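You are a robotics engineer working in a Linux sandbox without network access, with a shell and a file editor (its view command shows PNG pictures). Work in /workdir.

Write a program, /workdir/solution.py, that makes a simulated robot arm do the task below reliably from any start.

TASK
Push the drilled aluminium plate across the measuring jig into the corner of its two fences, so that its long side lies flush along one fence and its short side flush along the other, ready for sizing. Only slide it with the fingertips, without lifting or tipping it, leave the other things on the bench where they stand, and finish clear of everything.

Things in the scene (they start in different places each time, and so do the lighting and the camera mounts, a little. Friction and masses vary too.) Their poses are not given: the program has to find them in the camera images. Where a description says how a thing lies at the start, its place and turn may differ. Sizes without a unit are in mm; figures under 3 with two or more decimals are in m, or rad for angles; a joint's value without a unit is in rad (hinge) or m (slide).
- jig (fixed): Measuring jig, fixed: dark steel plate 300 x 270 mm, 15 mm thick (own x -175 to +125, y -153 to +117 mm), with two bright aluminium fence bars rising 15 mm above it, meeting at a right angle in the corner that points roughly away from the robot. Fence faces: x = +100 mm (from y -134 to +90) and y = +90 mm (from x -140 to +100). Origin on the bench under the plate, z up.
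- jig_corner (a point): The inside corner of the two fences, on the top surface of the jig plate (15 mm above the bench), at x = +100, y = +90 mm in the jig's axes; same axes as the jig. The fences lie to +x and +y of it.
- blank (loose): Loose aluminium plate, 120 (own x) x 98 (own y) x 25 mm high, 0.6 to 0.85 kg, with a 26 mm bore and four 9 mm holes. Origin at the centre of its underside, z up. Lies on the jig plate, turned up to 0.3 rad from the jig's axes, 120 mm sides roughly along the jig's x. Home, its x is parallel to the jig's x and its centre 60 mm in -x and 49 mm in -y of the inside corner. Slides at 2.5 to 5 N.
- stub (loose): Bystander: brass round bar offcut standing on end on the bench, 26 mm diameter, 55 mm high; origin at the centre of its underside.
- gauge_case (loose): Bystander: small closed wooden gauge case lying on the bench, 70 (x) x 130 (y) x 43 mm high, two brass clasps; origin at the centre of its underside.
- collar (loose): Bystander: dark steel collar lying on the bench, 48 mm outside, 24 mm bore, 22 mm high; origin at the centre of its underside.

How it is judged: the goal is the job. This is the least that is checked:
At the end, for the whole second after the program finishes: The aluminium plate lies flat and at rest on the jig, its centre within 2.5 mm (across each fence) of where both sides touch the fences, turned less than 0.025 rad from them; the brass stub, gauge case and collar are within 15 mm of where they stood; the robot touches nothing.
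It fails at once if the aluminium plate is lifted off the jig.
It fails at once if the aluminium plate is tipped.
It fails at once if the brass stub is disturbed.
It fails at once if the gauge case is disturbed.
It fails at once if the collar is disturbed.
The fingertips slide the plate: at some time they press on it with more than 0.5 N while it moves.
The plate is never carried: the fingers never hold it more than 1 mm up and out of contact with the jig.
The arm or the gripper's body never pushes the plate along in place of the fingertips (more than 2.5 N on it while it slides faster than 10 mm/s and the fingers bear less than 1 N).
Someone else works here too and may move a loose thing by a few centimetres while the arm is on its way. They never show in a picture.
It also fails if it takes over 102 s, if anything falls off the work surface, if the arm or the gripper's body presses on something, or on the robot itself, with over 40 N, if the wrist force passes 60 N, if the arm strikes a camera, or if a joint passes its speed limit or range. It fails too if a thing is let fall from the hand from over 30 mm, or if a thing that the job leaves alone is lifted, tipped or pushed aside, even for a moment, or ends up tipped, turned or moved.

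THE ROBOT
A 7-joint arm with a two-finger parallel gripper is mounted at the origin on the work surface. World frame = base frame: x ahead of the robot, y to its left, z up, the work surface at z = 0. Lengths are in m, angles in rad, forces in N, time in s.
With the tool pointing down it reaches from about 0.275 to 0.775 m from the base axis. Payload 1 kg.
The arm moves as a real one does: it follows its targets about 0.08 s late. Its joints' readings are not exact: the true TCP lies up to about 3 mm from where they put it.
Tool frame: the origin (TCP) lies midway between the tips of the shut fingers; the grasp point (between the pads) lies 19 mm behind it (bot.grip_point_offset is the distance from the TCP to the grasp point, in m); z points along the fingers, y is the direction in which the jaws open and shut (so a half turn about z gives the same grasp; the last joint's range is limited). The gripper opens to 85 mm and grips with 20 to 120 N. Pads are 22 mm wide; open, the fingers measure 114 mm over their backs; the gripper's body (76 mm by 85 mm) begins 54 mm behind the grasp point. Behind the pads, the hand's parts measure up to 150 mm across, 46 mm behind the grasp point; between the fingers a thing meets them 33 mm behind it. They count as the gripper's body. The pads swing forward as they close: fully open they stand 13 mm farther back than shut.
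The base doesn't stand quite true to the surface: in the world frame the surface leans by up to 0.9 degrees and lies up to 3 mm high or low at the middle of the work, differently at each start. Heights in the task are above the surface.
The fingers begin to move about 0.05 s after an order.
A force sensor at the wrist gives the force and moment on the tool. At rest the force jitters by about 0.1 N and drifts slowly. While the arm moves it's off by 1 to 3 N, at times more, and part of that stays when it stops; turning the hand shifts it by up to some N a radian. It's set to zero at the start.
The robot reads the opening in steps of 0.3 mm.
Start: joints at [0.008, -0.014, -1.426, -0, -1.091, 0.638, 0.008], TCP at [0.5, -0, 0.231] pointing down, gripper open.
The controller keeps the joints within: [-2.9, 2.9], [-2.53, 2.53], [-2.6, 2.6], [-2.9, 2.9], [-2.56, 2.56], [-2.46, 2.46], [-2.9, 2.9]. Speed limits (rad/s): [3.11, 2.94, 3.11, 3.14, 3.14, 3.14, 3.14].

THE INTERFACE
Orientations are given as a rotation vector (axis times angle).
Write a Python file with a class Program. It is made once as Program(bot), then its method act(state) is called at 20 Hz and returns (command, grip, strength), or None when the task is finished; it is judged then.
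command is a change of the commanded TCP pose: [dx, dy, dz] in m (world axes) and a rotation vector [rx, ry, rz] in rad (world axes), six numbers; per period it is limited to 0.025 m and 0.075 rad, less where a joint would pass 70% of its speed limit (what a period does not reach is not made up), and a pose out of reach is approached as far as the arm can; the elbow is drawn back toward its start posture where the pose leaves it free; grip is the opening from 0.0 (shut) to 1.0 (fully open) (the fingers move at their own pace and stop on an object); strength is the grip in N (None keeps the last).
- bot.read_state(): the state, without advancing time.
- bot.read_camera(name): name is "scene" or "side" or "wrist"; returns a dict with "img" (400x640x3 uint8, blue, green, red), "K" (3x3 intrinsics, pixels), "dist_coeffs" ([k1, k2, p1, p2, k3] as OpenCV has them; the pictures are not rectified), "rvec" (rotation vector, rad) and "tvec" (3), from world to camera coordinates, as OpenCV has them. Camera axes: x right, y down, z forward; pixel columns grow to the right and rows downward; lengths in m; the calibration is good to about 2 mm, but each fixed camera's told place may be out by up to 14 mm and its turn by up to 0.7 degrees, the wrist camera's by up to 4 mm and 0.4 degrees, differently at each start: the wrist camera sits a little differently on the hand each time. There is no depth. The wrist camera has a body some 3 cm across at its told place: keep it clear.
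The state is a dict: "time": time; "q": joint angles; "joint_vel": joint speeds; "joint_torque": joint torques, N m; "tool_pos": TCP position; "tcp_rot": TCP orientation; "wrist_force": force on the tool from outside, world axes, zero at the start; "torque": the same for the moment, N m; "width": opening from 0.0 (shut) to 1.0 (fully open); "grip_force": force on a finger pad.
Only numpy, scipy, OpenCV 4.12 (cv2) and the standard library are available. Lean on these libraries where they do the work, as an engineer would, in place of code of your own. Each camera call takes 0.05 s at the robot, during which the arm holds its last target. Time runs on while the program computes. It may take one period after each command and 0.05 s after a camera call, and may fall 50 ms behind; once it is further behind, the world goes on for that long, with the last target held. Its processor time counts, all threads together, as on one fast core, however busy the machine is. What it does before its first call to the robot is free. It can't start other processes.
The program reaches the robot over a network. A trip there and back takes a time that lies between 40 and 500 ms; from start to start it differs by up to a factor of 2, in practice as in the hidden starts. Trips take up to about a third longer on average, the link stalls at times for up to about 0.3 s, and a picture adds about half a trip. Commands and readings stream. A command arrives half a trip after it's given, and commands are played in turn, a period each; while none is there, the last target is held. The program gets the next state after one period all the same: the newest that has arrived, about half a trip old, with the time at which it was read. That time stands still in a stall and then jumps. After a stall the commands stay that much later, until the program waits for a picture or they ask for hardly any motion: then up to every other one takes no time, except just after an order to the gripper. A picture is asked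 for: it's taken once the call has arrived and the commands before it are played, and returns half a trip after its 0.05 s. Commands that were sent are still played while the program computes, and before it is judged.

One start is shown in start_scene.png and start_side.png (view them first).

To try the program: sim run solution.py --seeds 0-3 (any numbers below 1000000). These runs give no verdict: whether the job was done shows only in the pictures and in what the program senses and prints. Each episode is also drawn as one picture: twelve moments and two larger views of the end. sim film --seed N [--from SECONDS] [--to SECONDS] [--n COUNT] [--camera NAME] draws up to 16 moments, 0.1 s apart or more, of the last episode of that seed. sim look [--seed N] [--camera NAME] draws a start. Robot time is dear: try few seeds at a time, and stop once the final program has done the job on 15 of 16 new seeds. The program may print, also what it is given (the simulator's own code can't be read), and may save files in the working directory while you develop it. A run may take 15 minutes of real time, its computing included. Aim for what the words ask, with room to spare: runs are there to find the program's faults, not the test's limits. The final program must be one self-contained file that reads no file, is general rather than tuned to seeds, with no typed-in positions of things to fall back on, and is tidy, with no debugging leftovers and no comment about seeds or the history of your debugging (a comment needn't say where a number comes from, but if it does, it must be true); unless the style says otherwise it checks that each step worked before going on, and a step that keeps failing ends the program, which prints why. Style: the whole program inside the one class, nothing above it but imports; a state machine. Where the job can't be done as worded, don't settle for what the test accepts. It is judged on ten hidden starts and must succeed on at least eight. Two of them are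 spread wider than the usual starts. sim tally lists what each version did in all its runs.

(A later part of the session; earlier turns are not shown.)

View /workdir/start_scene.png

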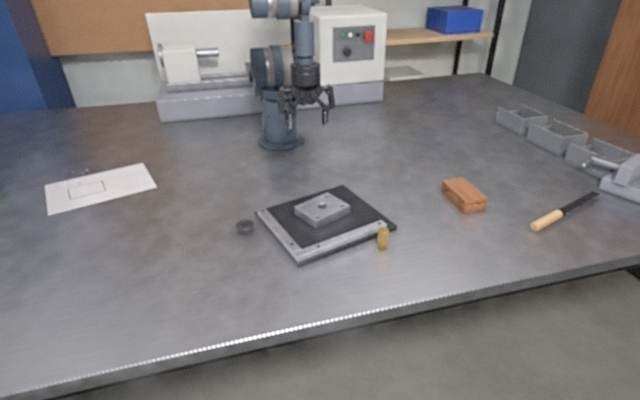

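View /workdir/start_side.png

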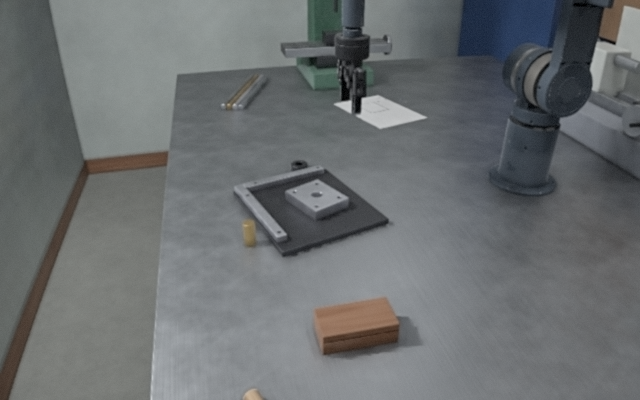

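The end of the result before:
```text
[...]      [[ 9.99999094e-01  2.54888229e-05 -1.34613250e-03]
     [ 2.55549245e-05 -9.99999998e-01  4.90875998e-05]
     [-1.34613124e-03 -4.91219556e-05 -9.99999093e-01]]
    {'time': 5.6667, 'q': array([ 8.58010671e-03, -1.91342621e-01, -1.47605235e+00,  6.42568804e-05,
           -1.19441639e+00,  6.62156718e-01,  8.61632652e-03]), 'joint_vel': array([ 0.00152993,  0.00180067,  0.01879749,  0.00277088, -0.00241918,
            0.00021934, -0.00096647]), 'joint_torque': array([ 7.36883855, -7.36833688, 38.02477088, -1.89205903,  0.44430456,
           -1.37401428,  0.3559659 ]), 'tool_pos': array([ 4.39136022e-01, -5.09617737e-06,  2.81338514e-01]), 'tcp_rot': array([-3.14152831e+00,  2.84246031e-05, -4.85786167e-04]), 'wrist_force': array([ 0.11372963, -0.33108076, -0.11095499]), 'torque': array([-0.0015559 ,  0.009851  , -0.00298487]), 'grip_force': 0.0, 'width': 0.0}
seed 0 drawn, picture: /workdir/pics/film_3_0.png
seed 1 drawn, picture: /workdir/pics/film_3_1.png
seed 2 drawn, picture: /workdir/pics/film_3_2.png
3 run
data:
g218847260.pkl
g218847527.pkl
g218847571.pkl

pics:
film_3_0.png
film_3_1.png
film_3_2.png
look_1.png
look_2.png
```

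```bash
cd /workdir; cat > mont.py <<'E'
import pickle,glob,cv2,numpy as np
rows=[]
for f in sorted(glob.glob('data/g*.pkl')):
    r=pickle.load(open(f,'rb'))
    rows.append(np.hstack([c['img'] for n,c,s in r if n=='wrist']))
    for n,c,s in r[:2]: print(n,c['K'][0],c['dist_coeffs'],-cv2.Rodrigues(c['rvec'])[0].T@c['tvec'])
cv2.imwrite('m.png',np.vstack(rows))
E
python3 mont.py
```

View /workdir/m.png

View /workdir/pics/film_3_0.png

```text
scene [407.52753678   0.         328.34203019] [0.02957155 0.         0.         0.         0.        ] [ 1.5080225  -0.25468884  0.62371955]
side [491.69409629   0.         319.68081273] [-0.12487303  0.          0.          0.          0.        ] [0.80027864 1.04642246 0.57973489]
scene [407.52753678   0.         328.34203019] [0.02957155 0.         0.         0.         0.        ] [ 1.49373367 -0.23955557  0.6795186 ]
side [491.69409629   0.         319.68081273] [-0.12487303  0.          0.          0.          0.        ] [0.79377013 1.02731889 0.57763671]
scene [407.52753678   0.         328.34203019] [0.02957155 0.         0.         0.         0.        ] [ 1.50796109 -0.22670778  0.65537801]
side [491.69409629   0.         319.68081273] [-0.12487303  0.          0.          0.          0.        ] [0.79071374 1.04757972 0.61726718]
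```

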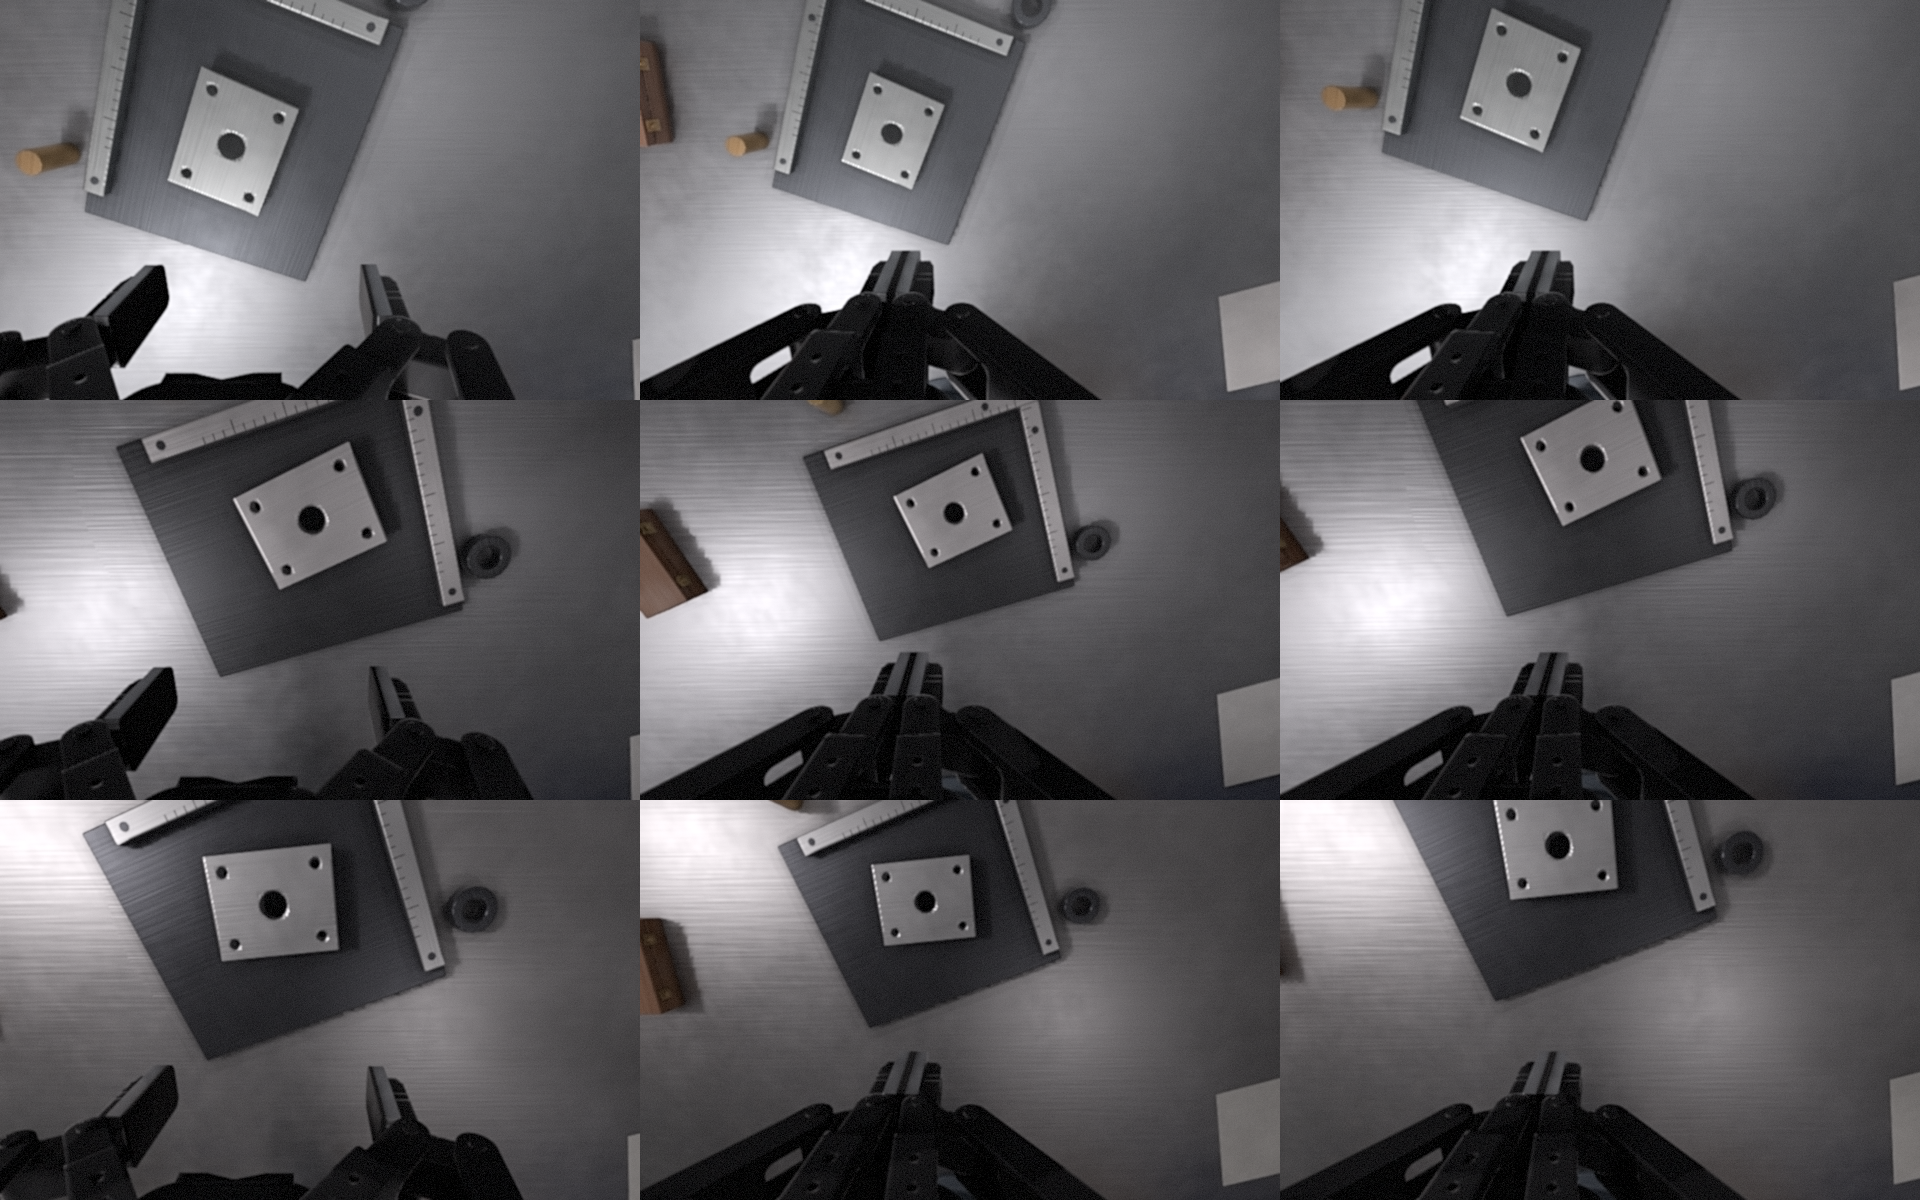

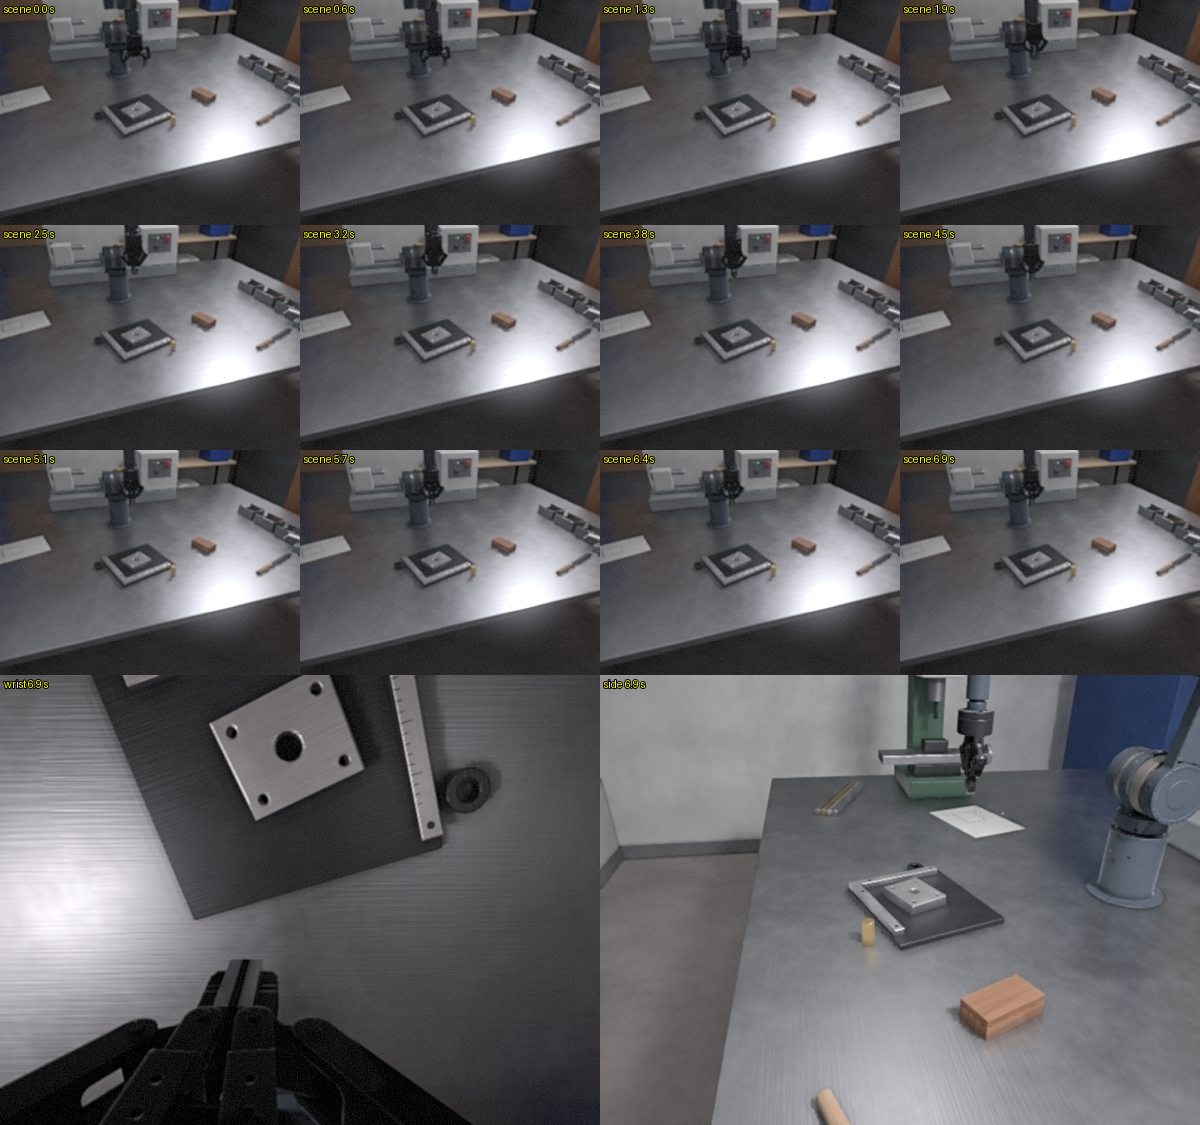

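```bash
cd /workdir; cat > rect.py <<'E'
import pickle,glob,cv2,numpy as np
out=[]
for f in sorted(glob.glob('data/g*.pkl'))[:2]:
    r=pickle.load(open(f,'rb')); c=r[3][1]
    xs=np.arange(.76,.34,-.0005); ys=np.arange(.25,-.21,-.0005)
    X,Y=np.meshgrid(xs,ys,indexing='ij'); P=np.stack([X,Y,X*0+.03],-1)
    uv=cv2.projectPoints(P.reshape(-1,3),c['rvec'],c['tvec'],c['K'],c['dist_coeffs'])[0].reshape(*X.shape,2).astype('f4')
    out.append(cv2.remap(c['img'],uv,None,cv2.INTER_CUBIC))
cv2.imwrite('m.png',np.hstack(out))
E
python3 rect.py
```

View /workdir/m.png

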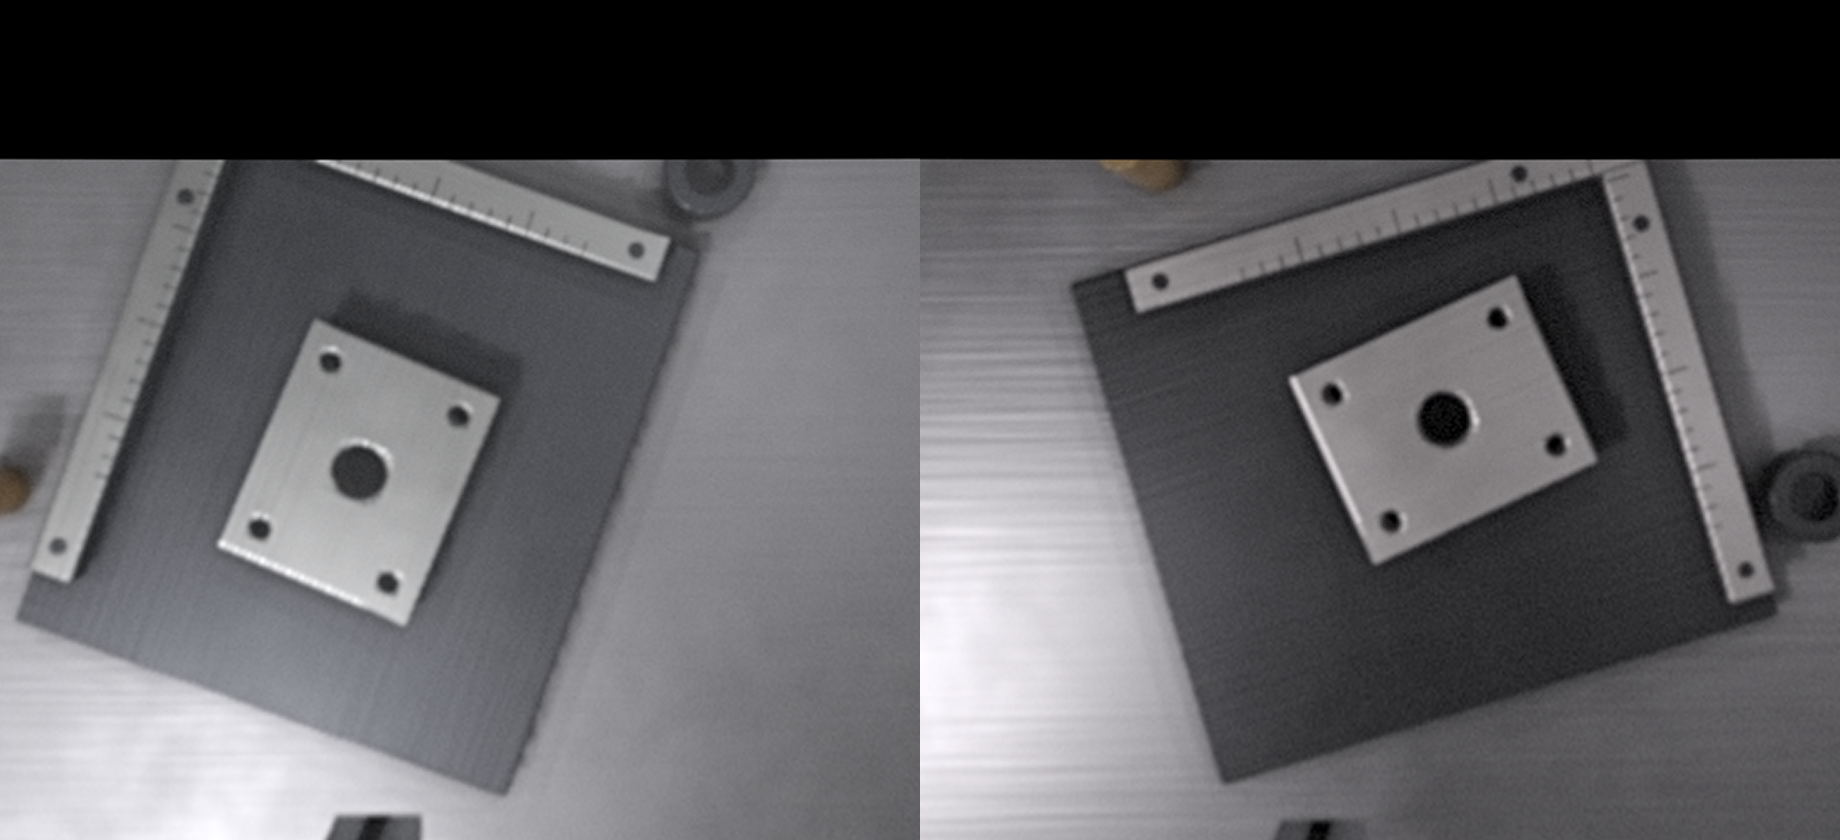

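```bash
cd /workdir; cat > solution.py <<'E'
import cv2
import numpy as np
from scipy.ndimage import map_coordinates
from scipy.optimize import least_squares
from scipy.spatial.transform import Rotation


class Program:
    """Slides the plate into the corner of the jig with two spread fingertips.

    The wrist camera measures the plate against the jig. The plate is then pushed
    square-on towards one fence at a time, until the wrist feels that fence, and
    measured again, until it lies flush along both.

        SURVEY -> INSPECT -> APPROACH -> DESCEND -> PUSH -> RETREAT -> INSPECT ... -> DONE

    Each state is a generator that yields one command per period and returns the next
    state. The jig frame has its origin on the top of the jig plate. A plate pose is
    (x, y, turn) in that frame, and an axis is 0 for its x and 1 for its y.
    """

    # Geometry, m
    JIG_THICKNESS = 0.015
    JIG_MIN = np.array([-0.175, -0.153])
    CORNER = np.array([0.100, 0.090])
    FENCE_START = np.array([-0.140, -0.134])
    FENCE_WIDTH = 0.022
    FENCE_HEIGHT = 0.015
    PLATE_HALF = np.array([0.060, 0.049])
    PLATE_HEIGHT = 0.025
    HOLES = [(0.0, 0.0, 0.013)] + [(x, y, 0.0045) for x in (-0.045, 0.045) for y in (-0.034, 0.034)]
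    HOME = CORNER - PLATE_HALF

    # Hand, m
    FULL_OPENING = 0.085
    PAD_HALF_WIDTH = 0.011
    FINGER_THICKNESS = 0.0145
    FINGER_SPAN = (0.040, 0.060)      # opening for a push along each axis
    TIP_SETBACK = (0.002, 0.005)      # how far the tips stand behind the TCP at that opening
    GRIP_STRENGTH = 40.0

    # Places of the hand, m
    VANTAGES = [(0.58, 0.0, 0.36), (0.48, 0.0, 0.36), (0.56, 0.2, 0.33), (0.56, -0.2, 0.33)]
    INSPECT_HEIGHT = 0.22
    HOVER_HEIGHT = 0.040
    PUSH_HEIGHT = 0.010
    STANDOFF = 0.013

    # Motion
    PERIOD = 0.05
    SPEED = 0.25
    TURN_SPEED = 1.0
    SEAT_FORCE = 12.0
    BUMP_FORCE = 8.0
    FENCE_ZONE = 0.007                # the fence is expected within this of where it was seen

    # Checks
    GAP_TOLERANCE = 0.0009
    TURN_TOLERANCE = 0.008
    MIN_SUPPORT = 0.55                # share of a model's edges that a picture must confirm
    MAX_SETBACKS = 5
    LAST_PUSH_START = 82.0
    LAST_CONTACT = 95.0

    def __init__(self, bot):
        self.bot = bot
        self.jig_edges = self.model_jig()
        self.plate_edges = self.model_plate()
        self.states = {"SURVEY": self.survey, "INSPECT": self.inspect, "APPROACH": self.approach,
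                       "DESCEND": self.descend, "PUSH": self.push, "RETREAT": self.retreat}
        self.phase = "SURVEY"
        self.steps = self.survey()
        self.state = None
        self.jig = None               # 4x4, jig frame to world
        self.plate = None
        self.axis = 1
        self.opening = self.FINGER_SPAN[self.axis]
        self.camera_in_hand = None
        self.setbacks = 0

    def act(self, state):
        self.state = state
        while self.phase in self.states:
            try:
                return next(self.steps), self.opening / self.FULL_OPENING, self.GRIP_STRENGTH
            except StopIteration as finished:
                self.phase = finished.value
                if self.phase in self.states:
                    self.steps = self.states[self.phase]()
        return None

    # ---------------------------------------------------------------- states

    def survey(self):
        """Find the jig from high above the bench."""
        for vantage in self.VANTAGES:
            yield from self.move(np.array(vantage), Rotation.from_rotvec([np.pi, 0.0, 0.0]))
            view = self.take_picture()
            self.camera_in_hand = self.hand_rotation().inv().apply(view["eye"] - self.state["tool_pos"])
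            self.jig = self.find_jig(view)
            if self.jig is not None:
                return "INSPECT"
        return self.give_up("the jig was not seen from any vantage point")

    def inspect(self):
        """Measure the plate against the fences and choose the next push."""
        spot = self.HOME + 0.010 - 0.015 * self.setbacks * (self.plate is None)
        rotation = self.push_rotation()
        offset = rotation.apply(self.camera_in_hand) * [1.0, 1.0, 0.0]
        yield from self.move(self.to_world(spot, self.INSPECT_HEIGHT) - offset, rotation)
        view = self.take_picture()
        jig = self.fit_jig(view, self.jig)
        if jig is None:
            return self.setback("the jig is not where it was seen", "SURVEY")
        self.jig = jig
        self.plate = self.find_plate(view)
        if self.plate is None:
            return self.setback("the plate was not seen on the jig", "INSPECT")

        gaps, turn = self.HOME - self.plate[:2], self.plate[2]
        self.report(f"gaps {gaps[0] * 1e3:.1f} and {gaps[1] * 1e3:.1f} mm, turn {turn:.3f} rad")
        if np.abs(gaps).max() < self.GAP_TOLERANCE and abs(turn) < self.TURN_TOLERANCE:
            self.report("done: the plate is flush along both fences")
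            return "DONE"
        if self.state["time"] > self.LAST_PUSH_START:
            return self.give_up("no time is left for another push")
        self.axis = self.choose_axis(gaps, turn)
        self.opening = self.FINGER_SPAN[self.axis]
        return "APPROACH"

    def approach(self):
        """Hover behind the plate and check from close up that it has not been moved."""
        yield from self.move(self.to_world(self.landing_spot(), self.HOVER_HEIGHT), self.push_rotation())
        if not self.confirm_plate():
            return self.setback("the plate has moved", "INSPECT")
        return "DESCEND"

    def descend(self):
        """Lower the fingertips beside the plate, feeling for anything under them."""
        spot = self.landing_spot()
        yield from self.move(self.to_world(spot, self.HOVER_HEIGHT), self.push_rotation(), 0.0015)
        way = self.to_world(spot, self.PUSH_HEIGHT) - self.state["tool_pos"]
        rest_force = yield from self.mean_force()
        if (yield from self.feel(way, 0.03, 0.006, rest_force, self.BUMP_FORCE)):
            return self.setback("the fingers met something on the way down", "RETREAT")
        yield from self.settle()
        if not self.confirm_plate():
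            return self.setback("the plate has moved", "RETREAT")
        return "PUSH"

    def push(self):
        """Slide the plate up to the fence, and creep on until the wrist feels it."""
        forward = self.jig[:3, self.axis]
        flush = self.CORNER[self.axis] - 2 * self.PLATE_HALF[self.axis] - self.PAD_HALF_WIDTH
        rest_force = yield from self.mean_force()
        for end, speed, lead in ((flush - self.FENCE_ZONE, 0.025, 0.008), (flush + self.FENCE_ZONE, 0.005, 0.0025)):
            way = end - self.hand_in_jig()[self.axis]
            if way > 0 and (yield from self.feel(way * forward, speed, lead, rest_force, self.SEAT_FORCE)):
                short = flush - self.hand_in_jig()[self.axis]
                if short > self.FENCE_ZONE:
                    return self.setback("the plate stuck short of the fence", "RETREAT")
                self.report(f"felt the fence {short * 1e3:.1f} mm before it was expected")
                return "RETREAT"
        return self.setback("the fence was not felt", "RETREAT")

    def retreat(self):
        """Draw back from the plate before rising, so as not to drag it up."""
        yield from self.glide(-0.010 * self.jig[:3, self.axis], np.zeros(3), 0.05)
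        yield from self.glide(0.050 * self.jig[:3, 2], np.zeros(3), self.SPEED)
        yield from self.settle()
        if self.setbacks > self.MAX_SETBACKS:
            return self.give_up("too many steps have failed")
        return "INSPECT"

    def setback(self, reason, next_phase):
        """Count a failed step; too many end the program, once the hand is clear."""
        self.setbacks += 1
        self.report(reason)
        if self.setbacks > self.MAX_SETBACKS and next_phase != "RETREAT":
            return self.give_up("too many steps have failed")
        return next_phase

    def give_up(self, reason):
        self.report(f"giving up: {reason}")
        return "FAILED"

    def report(self, text):
        print(f"{self.state['time']:5.1f} s  {self.phase}: {text}")

    # -------------------------------------------------------------- planning

    def choose_axis(self, gaps, turn):
        """The long side goes first, since it squares the plate best."""
        if gaps[1] > 0.005 or abs(turn) > 0.05:
            return 1
        return int(np.argmax(gaps))

    def landing_spot(self):
        """Where the hand starts its push: behind the plate, the fingers either side of its middle."""
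        along, across = self.axis, 1 - self.axis
        normal = Rotation.from_rotvec([0.0, 0.0, self.plate[2]]).as_matrix()[:2, along]
        face = self.plate[:2] - self.PLATE_HALF[along] * normal
        half_span = self.opening / 2 + self.FINGER_THICKNESS
        spot = np.empty(2)
        spot[across] = min((face[across] + self.plate[across]) / 2, self.CORNER[across] - half_span - 0.012)
        sides = spot[across] + np.array([-half_span, half_span]) - face[across]
        nearest = face[along] + np.min(-sides * normal[across] / normal[along])
        spot[along] = nearest - self.PAD_HALF_WIDTH - self.STANDOFF
        return spot

    def push_rotation(self):
        """Hand square to the jig, the camera's side leading."""
        forward, down = self.jig[:3, self.axis], -self.jig[:3, 2]
        return Rotation.from_matrix(np.column_stack([forward, np.cross(down, forward), down]))

    def to_world(self, spot, tip_height):
        """TCP position that puts the fingertips at this height over a spot on the jig."""
        return self.transform(self.jig, np.array([*spot, tip_height - self.TIP_SETBACK[self.axis]]))

    def hand_in_jig(self):
        return self.transform(np.linalg.inv(self.jig), self.state["tool_pos"])

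    def hand_rotation(self):
        return Rotation.from_rotvec(self.state["tcp_rot"])

    # ---------------------------------------------------------------- motion

    def move(self, position, rotation, tolerance=0.004):
        """Go to a pose in free space, making up for what was not reached."""
        for _ in range(3):
            shift = position - self.state["tool_pos"]
            turn = (rotation * self.hand_rotation().inv()).as_rotvec()
            if np.linalg.norm(shift) < tolerance and np.linalg.norm(turn) < 2 * tolerance + 0.003:
                return
            yield from self.glide(shift, turn, self.SPEED)
            yield from self.settle()

    def glide(self, shift, turn, speed):
        """Send a relative motion with a smooth start and stop."""
        duration = 0.25 + 1.3 * max(np.linalg.norm(shift) / speed, np.linalg.norm(turn) / self.TURN_SPEED)
        phase = np.linspace(0.0, np.pi, int(np.ceil(duration / self.PERIOD)) + 1)
        for share in np.diff(-np.cos(phase) / 2):
            yield share * np.concatenate([shift, turn])

    def settle(self):
        """Hold until the readings, which come late, show the arm at rest."""
        start = still_since = self.state["time"]
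        anchor, facing = self.state["tool_pos"], self.hand_rotation()
        while True:
            yield np.zeros(6)
            now = self.state["time"]
            if (np.linalg.norm(self.state["tool_pos"] - anchor) > 0.0003
                    or (self.hand_rotation() * facing.inv()).magnitude() > 0.002):
                still_since, anchor, facing = now, self.state["tool_pos"], self.hand_rotation()
            if (now - start > 0.8 and now - still_since > 0.25) or now - start > 3.0:
                return

    def mean_force(self):
        readings = []
        for _ in range(4):
            readings.append(self.state["wrist_force"])
            yield np.zeros(6)
        return np.mean(readings, axis=0)

    def feel(self, way, speed, lead, rest_force, limit):
        """Move along a line until a force resists; returns whether one did.

        The target never runs more than `lead` ahead of the last position read, which
        bounds the force however late the readings come.
        """
        length = np.linalg.norm(way)
        direction = way / length
        origin, sent = self.state["tool_pos"], 0.0
        while sent < length - 1e-6 and self.state["time"] < self.LAST_CONTACT:
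            if (rest_force - self.state["wrist_force"]) @ direction > limit:
                return True
            reached = (self.state["tool_pos"] - origin) @ direction
            step = np.clip(min(reached + lead, length) - sent, 0.0, speed * self.PERIOD)
            sent += step
            yield np.concatenate([step * direction, np.zeros(3)])
        yield from self.settle()
        return (rest_force - self.state["wrist_force"]) @ direction > limit

    # ---------------------------------------------------------------- models

    @staticmethod
    def straight_edge(start, end, height, bright):
        """Rows (x, y, z, nx, ny) along an edge; n points to its brighter side."""
        count = int(np.linalg.norm(np.subtract(end, start)) / 0.003)
        points = np.linspace(start, end, count + 2)[1:-1]
        return np.column_stack([points, np.tile([height, *bright], (count, 1))])

    def model_jig(self):
        (cx, cy), (sx, sy), (mx, my) = self.CORNER, self.FENCE_START, self.JIG_MIN
        ox, oy = self.CORNER + self.FENCE_WIDTH
        top = self.FENCE_HEIGHT
        return np.vstack([self.straight_edge(*edge) for edge in (
            ((sx, cy), (cx, cy), top, (0, 1)), ((cx, sy), (cx, cy), top, (1, 0)),
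            ((sx, oy), (ox, oy), top, (0, -1)), ((ox, sy), (ox, oy), top, (-1, 0)),
            ((sx, cy), (sx, oy), top, (1, 0)), ((cx, sy), (ox, sy), top, (0, 1)),
            ((mx, my), (mx, oy), 0.0, (-1, 0)), ((mx, my), (ox, my), 0.0, (0, -1)))])

    def model_plate(self):
        (hx, hy), top = self.PLATE_HALF, self.PLATE_HEIGHT
        edges = [self.straight_edge((s * hx, -hy), (s * hx, hy), top, (-s, 0)) for s in (-1, 1)]
        edges += [self.straight_edge((-hx, s * hy), (hx, s * hy), top, (0, -s)) for s in (-1, 1)]
        for x, y, radius in self.HOLES:
            angles = np.linspace(0.0, 2 * np.pi, int(2 * np.pi * radius / 0.002), endpoint=False)
            outward = np.column_stack([np.cos(angles), np.sin(angles)])
            edges.append(np.column_stack([[x, y] + radius * outward, np.full(len(angles), top), outward]))
        return np.vstack(edges)

    @staticmethod
    def frame(shift, turn):
        matrix = np.eye(4)
        matrix[:3, :3], matrix[:3, 3] = Rotation.from_rotvec(turn).as_matrix(), shift
        return matrix

    def flat_frame(self, pose):
        return self.frame([pose[0], pose[1], 0.0], [0.0, 0.0, pose[2]])

    @staticmethod
    def transform(matrix, points):
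        return points @ matrix[:3, :3].T + matrix[:3, 3]

    # ---------------------------------------------------------------- vision

    def take_picture(self):
        view = dict(self.bot.read_camera("wrist"))
        view["gray"] = cv2.GaussianBlur(cv2.cvtColor(view["img"], cv2.COLOR_BGR2GRAY).astype(np.float32), (0, 0), 0.7)
        view["eye"] = -Rotation.from_rotvec(view["rvec"]).inv().apply(view["tvec"])
        pad = self.state["tool_pos"] + self.hand_rotation().apply([self.PAD_HALF_WIDTH, 0.0, 0.0])
        view["finger_row"] = self.project(view, pad)[0, 1] - 10
        return view

    @staticmethod
    def project(view, points):
        return cv2.projectPoints(points.reshape(-1, 3), view["rvec"], view["tvec"],
                                 view["K"], view["dist_coeffs"])[0].reshape(-1, 2)

    @staticmethod
    def in_sight(view, pixels, margin):
        """Which pixels lie inside the picture and above the fingers."""
        limit = np.array([view["gray"].shape[1], view["finger_row"]])
        return np.all((pixels > margin) & (pixels < limit - margin), axis=-1)

    def search(self, view, edges, plane, reach, cell, turns):
        """Best (x, y, turn) of an edge model in a plane, by matching gradient directions."""
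        radius = int(np.linalg.norm(edges[:, :2], axis=1).max() / cell) + 2
        half = int(reach / cell)
        ticks = np.arange(-half - radius, half + radius + 1) * cell
        x, y = np.meshgrid(ticks, ticks)
        grid = np.dstack([x, y, np.full_like(x, edges[:, 2].mean())])
        pixels = self.project(view, self.transform(plane, grid)).reshape(*x.shape, 2).astype(np.float32)
        pixels_per_cell = cell * view["K"][0, 0] / (view["eye"][2] - plane[2, 3])
        smooth = cv2.GaussianBlur(view["gray"], (0, 0), 0.4 * pixels_per_cell)
        top_view = np.log(cv2.remap(smooth, pixels, None, cv2.INTER_LINEAR, borderMode=cv2.BORDER_REPLICATE) + 10)
        field = np.dstack([cv2.Sobel(top_view, cv2.CV_32F, 1, 0), cv2.Sobel(top_view, cv2.CV_32F, 0, 1)]) / 8
        field /= np.linalg.norm(field, axis=2, keepdims=True) + 0.05
        field[~self.in_sight(view, pixels, 3)] = 0.0

        best_score, best_pose = -np.inf, None
        for turn in turns:
            spin = self.flat_frame([0.0, 0.0, turn])[:2, :2]
            columns, rows = np.rint(edges[:, :2] @ spin.T / cell).astype(int).T + radius
            template = np.zeros((2 * radius + 1, 2 * radius + 1, 2), np.float32)
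            np.add.at(template, (rows, columns), edges[:, 3:] @ spin.T)
            _, score, _, place = cv2.minMaxLoc(cv2.matchTemplate(field, template, cv2.TM_CCORR))
            if score > best_score:
                best_score, best_pose = score, np.array([*((np.array(place) - half) * cell), turn])
        return best_pose

    def find_edges(self, view, edges, placement, reach):
        """Look across each model edge for the picture's edge, within `reach` pixels.

        Returns the pixels found, the edges' normals in the picture, which edges are in
        sight, and which of those were found.
        """
        pixels = self.project(view, self.transform(placement, edges[:, :3]))
        tangents = np.column_stack([edges[:, 4], -edges[:, 3], np.zeros(len(edges))])
        along = self.project(view, self.transform(placement, edges[:, :3] + 1e-4 * tangents)) - pixels
        normals = np.column_stack([along[:, 1], -along[:, 0]]) / np.linalg.norm(along, axis=1, keepdims=True)
        offsets = np.arange(-reach - 1.0, reach + 1.01, 0.25)
        samples = pixels[:, None] + offsets[:, None] * normals[:, None]
        profiles = map_coordinates(view["gray"], [samples[..., 1], samples[..., 0]], order=1, mode="nearest")
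        slopes = (profiles[:, 8:] - profiles[:, :-8]) / 2
        peaks = slopes.argmax(axis=1)
        visible = self.in_sight(view, pixels, 4)
        found = visible & (slopes.max(axis=1) > 2.5) & (peaks > 0) & (peaks < slopes.shape[1] - 1)
        return pixels + offsets[4:-4][peaks, None] * normals, normals, visible, found

    def fit(self, view, edges, place, guess, spread):
        """Adjust the parameters of place(parameters) until the model's edges lie on the picture's.

        Returns None if the picture does not bear the result out.
        """
        parameters = guess
        for reach in (8, 4, 3, 3):
            targets, normals, visible, found = self.find_edges(view, edges, place(parameters), reach)
            if found.sum() < 0.2 * len(edges):
                return None

            def residuals(trial):
                pixels = self.project(view, self.transform(place(trial), edges[found, :3]))
                misses = np.sum((pixels - targets[found]) * normals[found], axis=1)
                return np.concatenate([misses, (trial - guess) / spread])

            result = least_squares(residuals, parameters, x_scale=spread, loss="soft_l1", f_scale=0.5, max_nfev=12)
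            parameters = result.x
        support = np.sum(np.abs(result.fun[:-len(guess)]) < 1.5) / visible.sum()
        view["support"] = support
        return parameters if support > self.MIN_SUPPORT else None

    def find_jig(self, view):
        """Search the bench under the camera for the jig, its corner pointing away from the robot."""
        plane = self.frame([*view["eye"][:2], self.JIG_THICKNESS], np.zeros(3))
        turns = np.radians(np.arange(-135.0, 45.0, 2.0))
        pose = self.search(view, self.jig_edges, plane, 0.30, 0.005, turns)
        return self.fit_jig(view, plane @ self.flat_frame(pose))

    def fit_jig(self, view, jig):
        def place(p):
            return self.frame(p[:3], [p[3], p[4], 0.0]) @ self.frame(np.zeros(3), [0.0, 0.0, p[5]])

        guess = np.array([*jig[:2, 3], self.JIG_THICKNESS, 0.0, 0.0, np.arctan2(jig[1, 0], jig[0, 0])])
        fitted = self.fit(view, self.jig_edges, place, guess, np.array([0.02, 0.02, 0.002, 0.003, 0.003, 0.1]))
        return None if fitted is None else place(fitted)

    def find_plate(self, view):
        """Search the whole jig for the plate."""
        pose = self.search(view, self.plate_edges, self.jig, 0.13, 0.0025, np.radians(np.arange(-60.0, 61.0, 3.0)))
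        return self.fit(view, self.plate_edges, lambda p: self.jig @ self.flat_frame(p),
                        pose, np.array([0.02, 0.02, 0.2]))

    def confirm_plate(self):
        """Check that the plate lies where it was measured.

        A small difference is the error of the camera's mount, which changes with the hand's
        pose and affects the jig alike, so the jig's estimate is shifted to match.
        """
        seen = self.find_plate(self.take_picture())
        if seen is None:
            return False
        shift = seen - self.plate
        if np.linalg.norm(shift[:2]) > 0.011 or abs(shift[2]) > 0.05:
            return False
        self.jig = self.jig @ self.flat_frame([shift[0], shift[1], 0.0])
        return True
E
cat > off.py <<'E'
import pickle,glob,cv2,numpy as np,time,sys
from solution import Program
np.set_printoptions(precision=4,suppress=True)
class B:
    def read_camera(s,n): return s.c
b=B(); p=Program(b); out=[]
def draw(p,v,items):
    im=cv2.resize(v['img'],None,fx=2,fy=2,interpolation=cv2.INTER_CUBIC)
    for e,T in items:
        for u in p.project(v,p.transform(T,e[:,:3])):
            if abs(u).max()<2000: cv2.circle(im,tuple(int(x) for x in np.rint((u*2+.5))),1,(0,0,255),-1)
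    return im
if __name__=='__main__':
  for f in sorted(glob.glob('data/g*.pkl')):
    for n,c,s in pickle.load(open(f,'rb'))[2:]:
        b.c=c;p.state=s;v=p.take_picture();t=time.process_time();p.jig=p.find_jig(v);t1=time.process_time();s1=v.get('support')
        if p.jig is None: print('none',s1);continue
        pl=p.find_plate(v);print(p.jig[:3,3],p.jig[:2,2],np.arctan2(p.jig[1,0],p.jig[0,0]).round(4),pl,round(s1,2),round(v['support'],2),round(t1-t,2),round(time.process_time()-t1,2),v['finger_row'])
        if pl is not None: out.append(draw(p,v,[(p.jig_edges,p.jig),(p.plate_edges,p.jig@p.flat_frame(pl))])[:600,100:1000])
  cv2.imwrite('m.png',np.vstack([np.hstack([out[0],out[3]]),np.hstack([out[4],out[6]])]))
E
python3 off.py
```

View /workdir/m.png

```text
[0.5701 0.0828 0.0163] [0.0143 0.0247] -0.3462 [-0.0367 -0.0297 -0.0524] 1.0 0.97 0.31 0.1 232.87755777213619
[0.5697 0.0818 0.0165] [-0.0007  0.0134] -0.3471 [-0.0371 -0.0282 -0.0525] 0.98 1.0 0.3 0.1 232.93723501330788
[0.5708 0.0803 0.0179] [-0.0011 -0.0002] -0.3494 [-0.0385 -0.0271 -0.0528] 0.98 0.98 0.29 0.1 232.57055629936082
[ 0.5586 -0.0205  0.0171] [-0.0033 -0.0006] -1.2739 [-0.0099 -0.0045  0.1333] 1.0 0.99 0.29 0.1 232.88558344154973
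[ 0.5581 -0.0202  0.0167] [-0.0055 -0.0011] -1.2765 [-0.0099 -0.0042  0.1364] 1.0 1.0 0.29 0.11 232.92856478964916
[ 0.5586 -0.0199  0.0167] [0.0005 0.0007] -1.2746 [-0.0097 -0.0047  0.129 ] 1.0 1.0 0.29 0.1 232.5832594773143
[0.5857 0.01   0.0142] [-0.0035  0.0176] -1.2037 [-0.0208 -0.014  -0.2696] 0.93 1.0 0.29 0.1 232.8629460286443
[0.5843 0.0096 0.0178] [-0.0059  0.0455] -1.2046 [-0.0195 -0.013  -0.2685] 0.91 1.0 0.29 0.1 232.90848218448645
[0.5806 0.0074 0.0118] [-0.001   0.0047] -1.2038 [-0.0218 -0.0086 -0.269 ] 0.93 0.99 0.29 0.1 232.53546898057516
```

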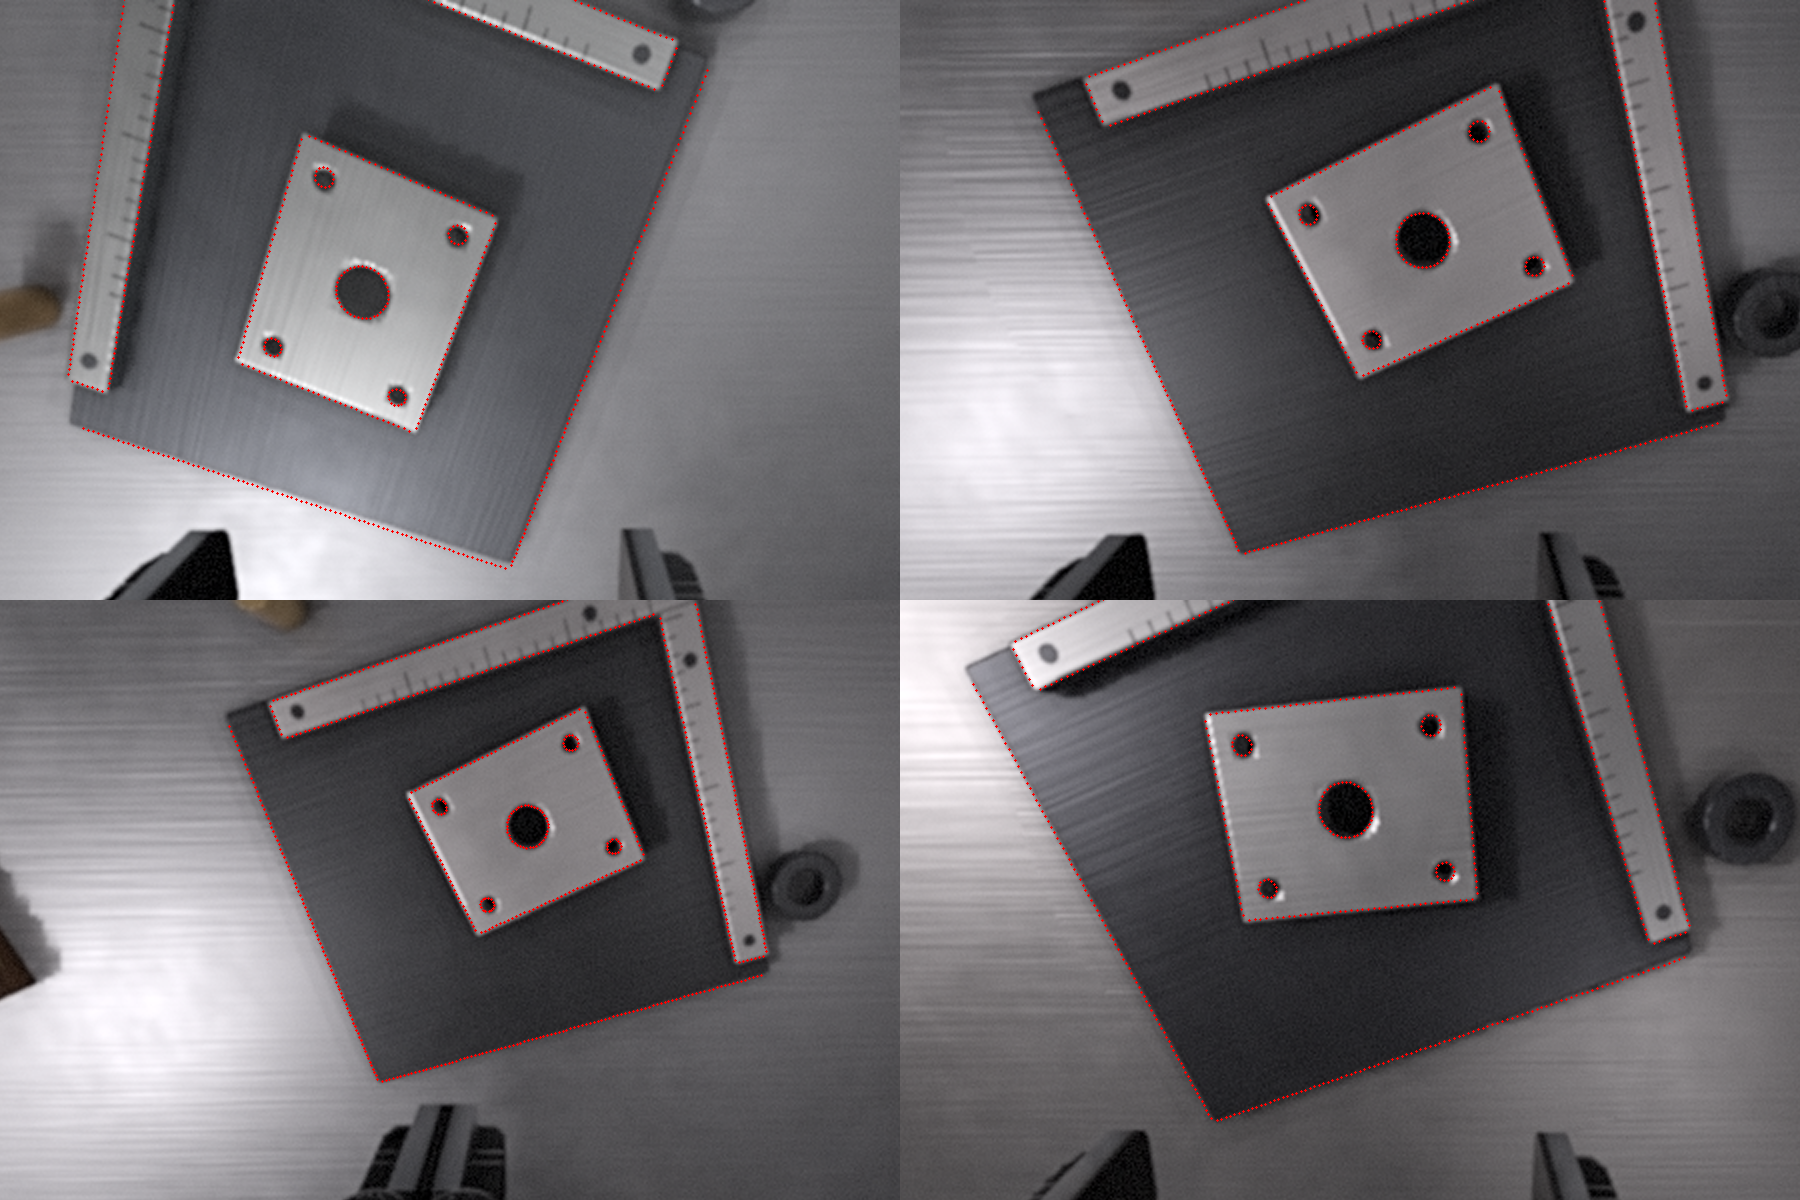

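```bash
cd /workdir; python3 - <<'E'
s=open('solution.py').read()
s=s.replace("""                return np.concatenate([misses, (trial - guess) / spread])
""","""                return np.concatenate([misses / np.sqrt(1 + np.abs(misses) / 0.5), (trial - guess) / spread])
""").replace("""x_scale=spread, loss="soft_l1", f_scale=0.5, max_nfev=12""","x_scale=spread, max_nfev=12").replace("[:-len(guess)]) < 1.5)","[:-len(guess)]) < 0.75)")
open('solution.py','w').write(s)
E
python3 off.py
cat > mk.sh <<'E'
sed 's/^class Program:/class Base:/' solution.py > dbg.py
cat >> dbg.py <<'F'

import pickle, time, os
class Program(Base):
    def __init__(s,bot):
        super().__init__(bot); s.log=[]; s.pics=[]
    def take_picture(s):
        v=super().take_picture(); s.pics.append((s.phase,v,s.state,s.jig,s.axis)); return v
    def act(s,st):
        r=super().act(st)
        s.log.append((s.phase,st,None if r is None else np.array(r[0]),s.axis,s.jig))
        if r is None:
            for p in s.pics: p[1].pop('gray')
            n='data/r%d_%d.pkl'%(time.time()%1e6,st['time']*100); pickle.dump((s.log,s.pics),open(n,'wb')); print(n,[round(float(p[1].get('support',0)),2) for p in s.pics])
        return r
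F
E
sh mk.sh; sim run dbg.py --seeds 1-2
```

```text
[0.5704 0.082  0.0156] [0.002  0.0016] -0.3459 [-0.0375 -0.0281 -0.0557] 0.99 0.99 0.31 0.11 232.87755777213619
[0.5698 0.0816 0.0159] [-0.0008  0.0019] -0.3466 [-0.0374 -0.0277 -0.0535] 0.97 1.0 0.31 0.11 232.93723501330788
[0.5708 0.0804 0.0177] [-0.0004 -0.0003] -0.3496 [-0.0385 -0.0271 -0.0526] 0.96 0.98 0.3 0.11 232.57055629936082
[ 0.5586 -0.0205  0.0171] [-0.0013 -0.0008] -1.2739 [-0.0099 -0.0046  0.133 ] 1.0 0.99 0.3 0.11 232.88558344154973
[ 0.5582 -0.0202  0.0165] [-0.0016 -0.001 ] -1.2764 [-0.01   -0.0043  0.1362] 1.0 1.0 0.31 0.11 232.92856478964916
[ 0.5585 -0.02    0.0166] [0.0005 0.0002] -1.2747 [-0.0097 -0.0047  0.1289] 1.0 1.0 0.3 0.11 232.5832594773143
[0.5855 0.0093 0.013 ] [-0.0014  0.0035] -1.2056 [-0.0217 -0.0135 -0.2674] 0.91 0.98 0.3 0.12 232.8629460286443
[0.5844 0.0084 0.014 ] [-0.      0.0049] -1.2077 [-0.0217 -0.0126 -0.2657] 0.88 1.0 0.31 0.1 232.90848218448645
[0.5806 0.0072 0.0118] [-0.001   0.0012] -1.2046 [-0.0221 -0.0086 -0.2675] 0.93 0.99 0.29 0.1 232.53546898057516
seed 1: ran (45.26 s, 1.46 s of it while the program computed)
  peaks (forces smoothed over 0.04 s; joint_speed as a share of its limit): {'wrist_N': 1.04, 'joint_speed': 0.29}
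  printed:
      7.6 s  INSPECT: gaps 77.5 and 69.5 mm, turn -0.055 rad
     10.7 s  APPROACH: the plate has moved
     14.2 s  INSPECT: gaps 77.5 and 69.3 mm, turn -0.055 rad
     17.3 s  APPROACH: the plate has moved
     20.6 s  INSPECT: gaps 77.6 and 69.4 mm, turn -0.054 rad
     23.9 s  APPROACH: the plate has moved
     27.1 s  INSPECT: gaps 77.5 and 69.3 mm, turn -0.055 rad
     30.3 s  APPROACH: the plate has moved
     33.5 s  INSPECT: gaps 77.5 and 69.4 mm, turn -0.054 rad
     36.8 s  APPROACH: the plate has moved
     40.0 s  INSPECT: gaps 77.5 and 69.4 mm, turn -0.055 rad
     43.2 s  APPROACH: the plate has moved
     43.2 s  APPROACH: giving up: too many steps have failed
    data/r219093_4323.pkl [1.0, 0.97, 0.47, 0.98, 0.51, 0.97, 0.45, 0.96, 0.49, 0.97, 0.44, 0.98, 0.5]
seed 2: ran (73.54 s, 1.7 s of it while the program computed)
  peaks (forces smoothed over 0.04 s; joint_speed as a share of its limit): {'wrist_N': 13.87, 'joint_speed': 0.38}
  printed:
      6.7 s  INSPECT: gaps 62.1 and 54.4 mm, turn -0.267 rad
     25.4 s  PUSH: felt the fence -4.2 mm before it was expected
     29.4 s  INSPECT: gaps 76.6 and -0.1 mm, turn 0.002 rad
     33.5 s  APPROACH: the plate has moved
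     37.3 s  INSPECT: gaps 76.9 and 0.1 mm, turn 0.001 rad
     41.2 s  APPROACH: the plate has moved
     45.0 s  INSPECT: gaps 76.8 and 0.2 mm, turn 0.002 rad
     48.9 s  APPROACH: the plate has moved
     52.8 s  INSPECT: gaps 76.8 and 0.3 mm, turn 0.004 rad
     56.7 s  APPROACH: the plate has moved
     60.5 s  INSPECT: gaps 76.8 and 0.2 mm, turn 0.003 rad
     64.4 s  APPROACH: the plate has moved
     68.2 s  INSPECT: gaps 76.9 and 0.2 mm, turn 0.004 rad
     71.4 s  APPROACH: the plate has moved
     71.4 s  APPROACH: giving up: too many steps have failed
    data/r219110_7140.pkl [1.0, 1.0, 0.63, 0.72, 0.97, 0.54, 0.99, 0.54, 0.96, 0.5, 0.98, 0.54, 0.95, 0.44, 0.96, 0.54]
seed 1 drawn, picture: /workdir/pics/film_5_1.png
seed 2 drawn, picture: /workdir/pics/film_5_2.png
2 run
```

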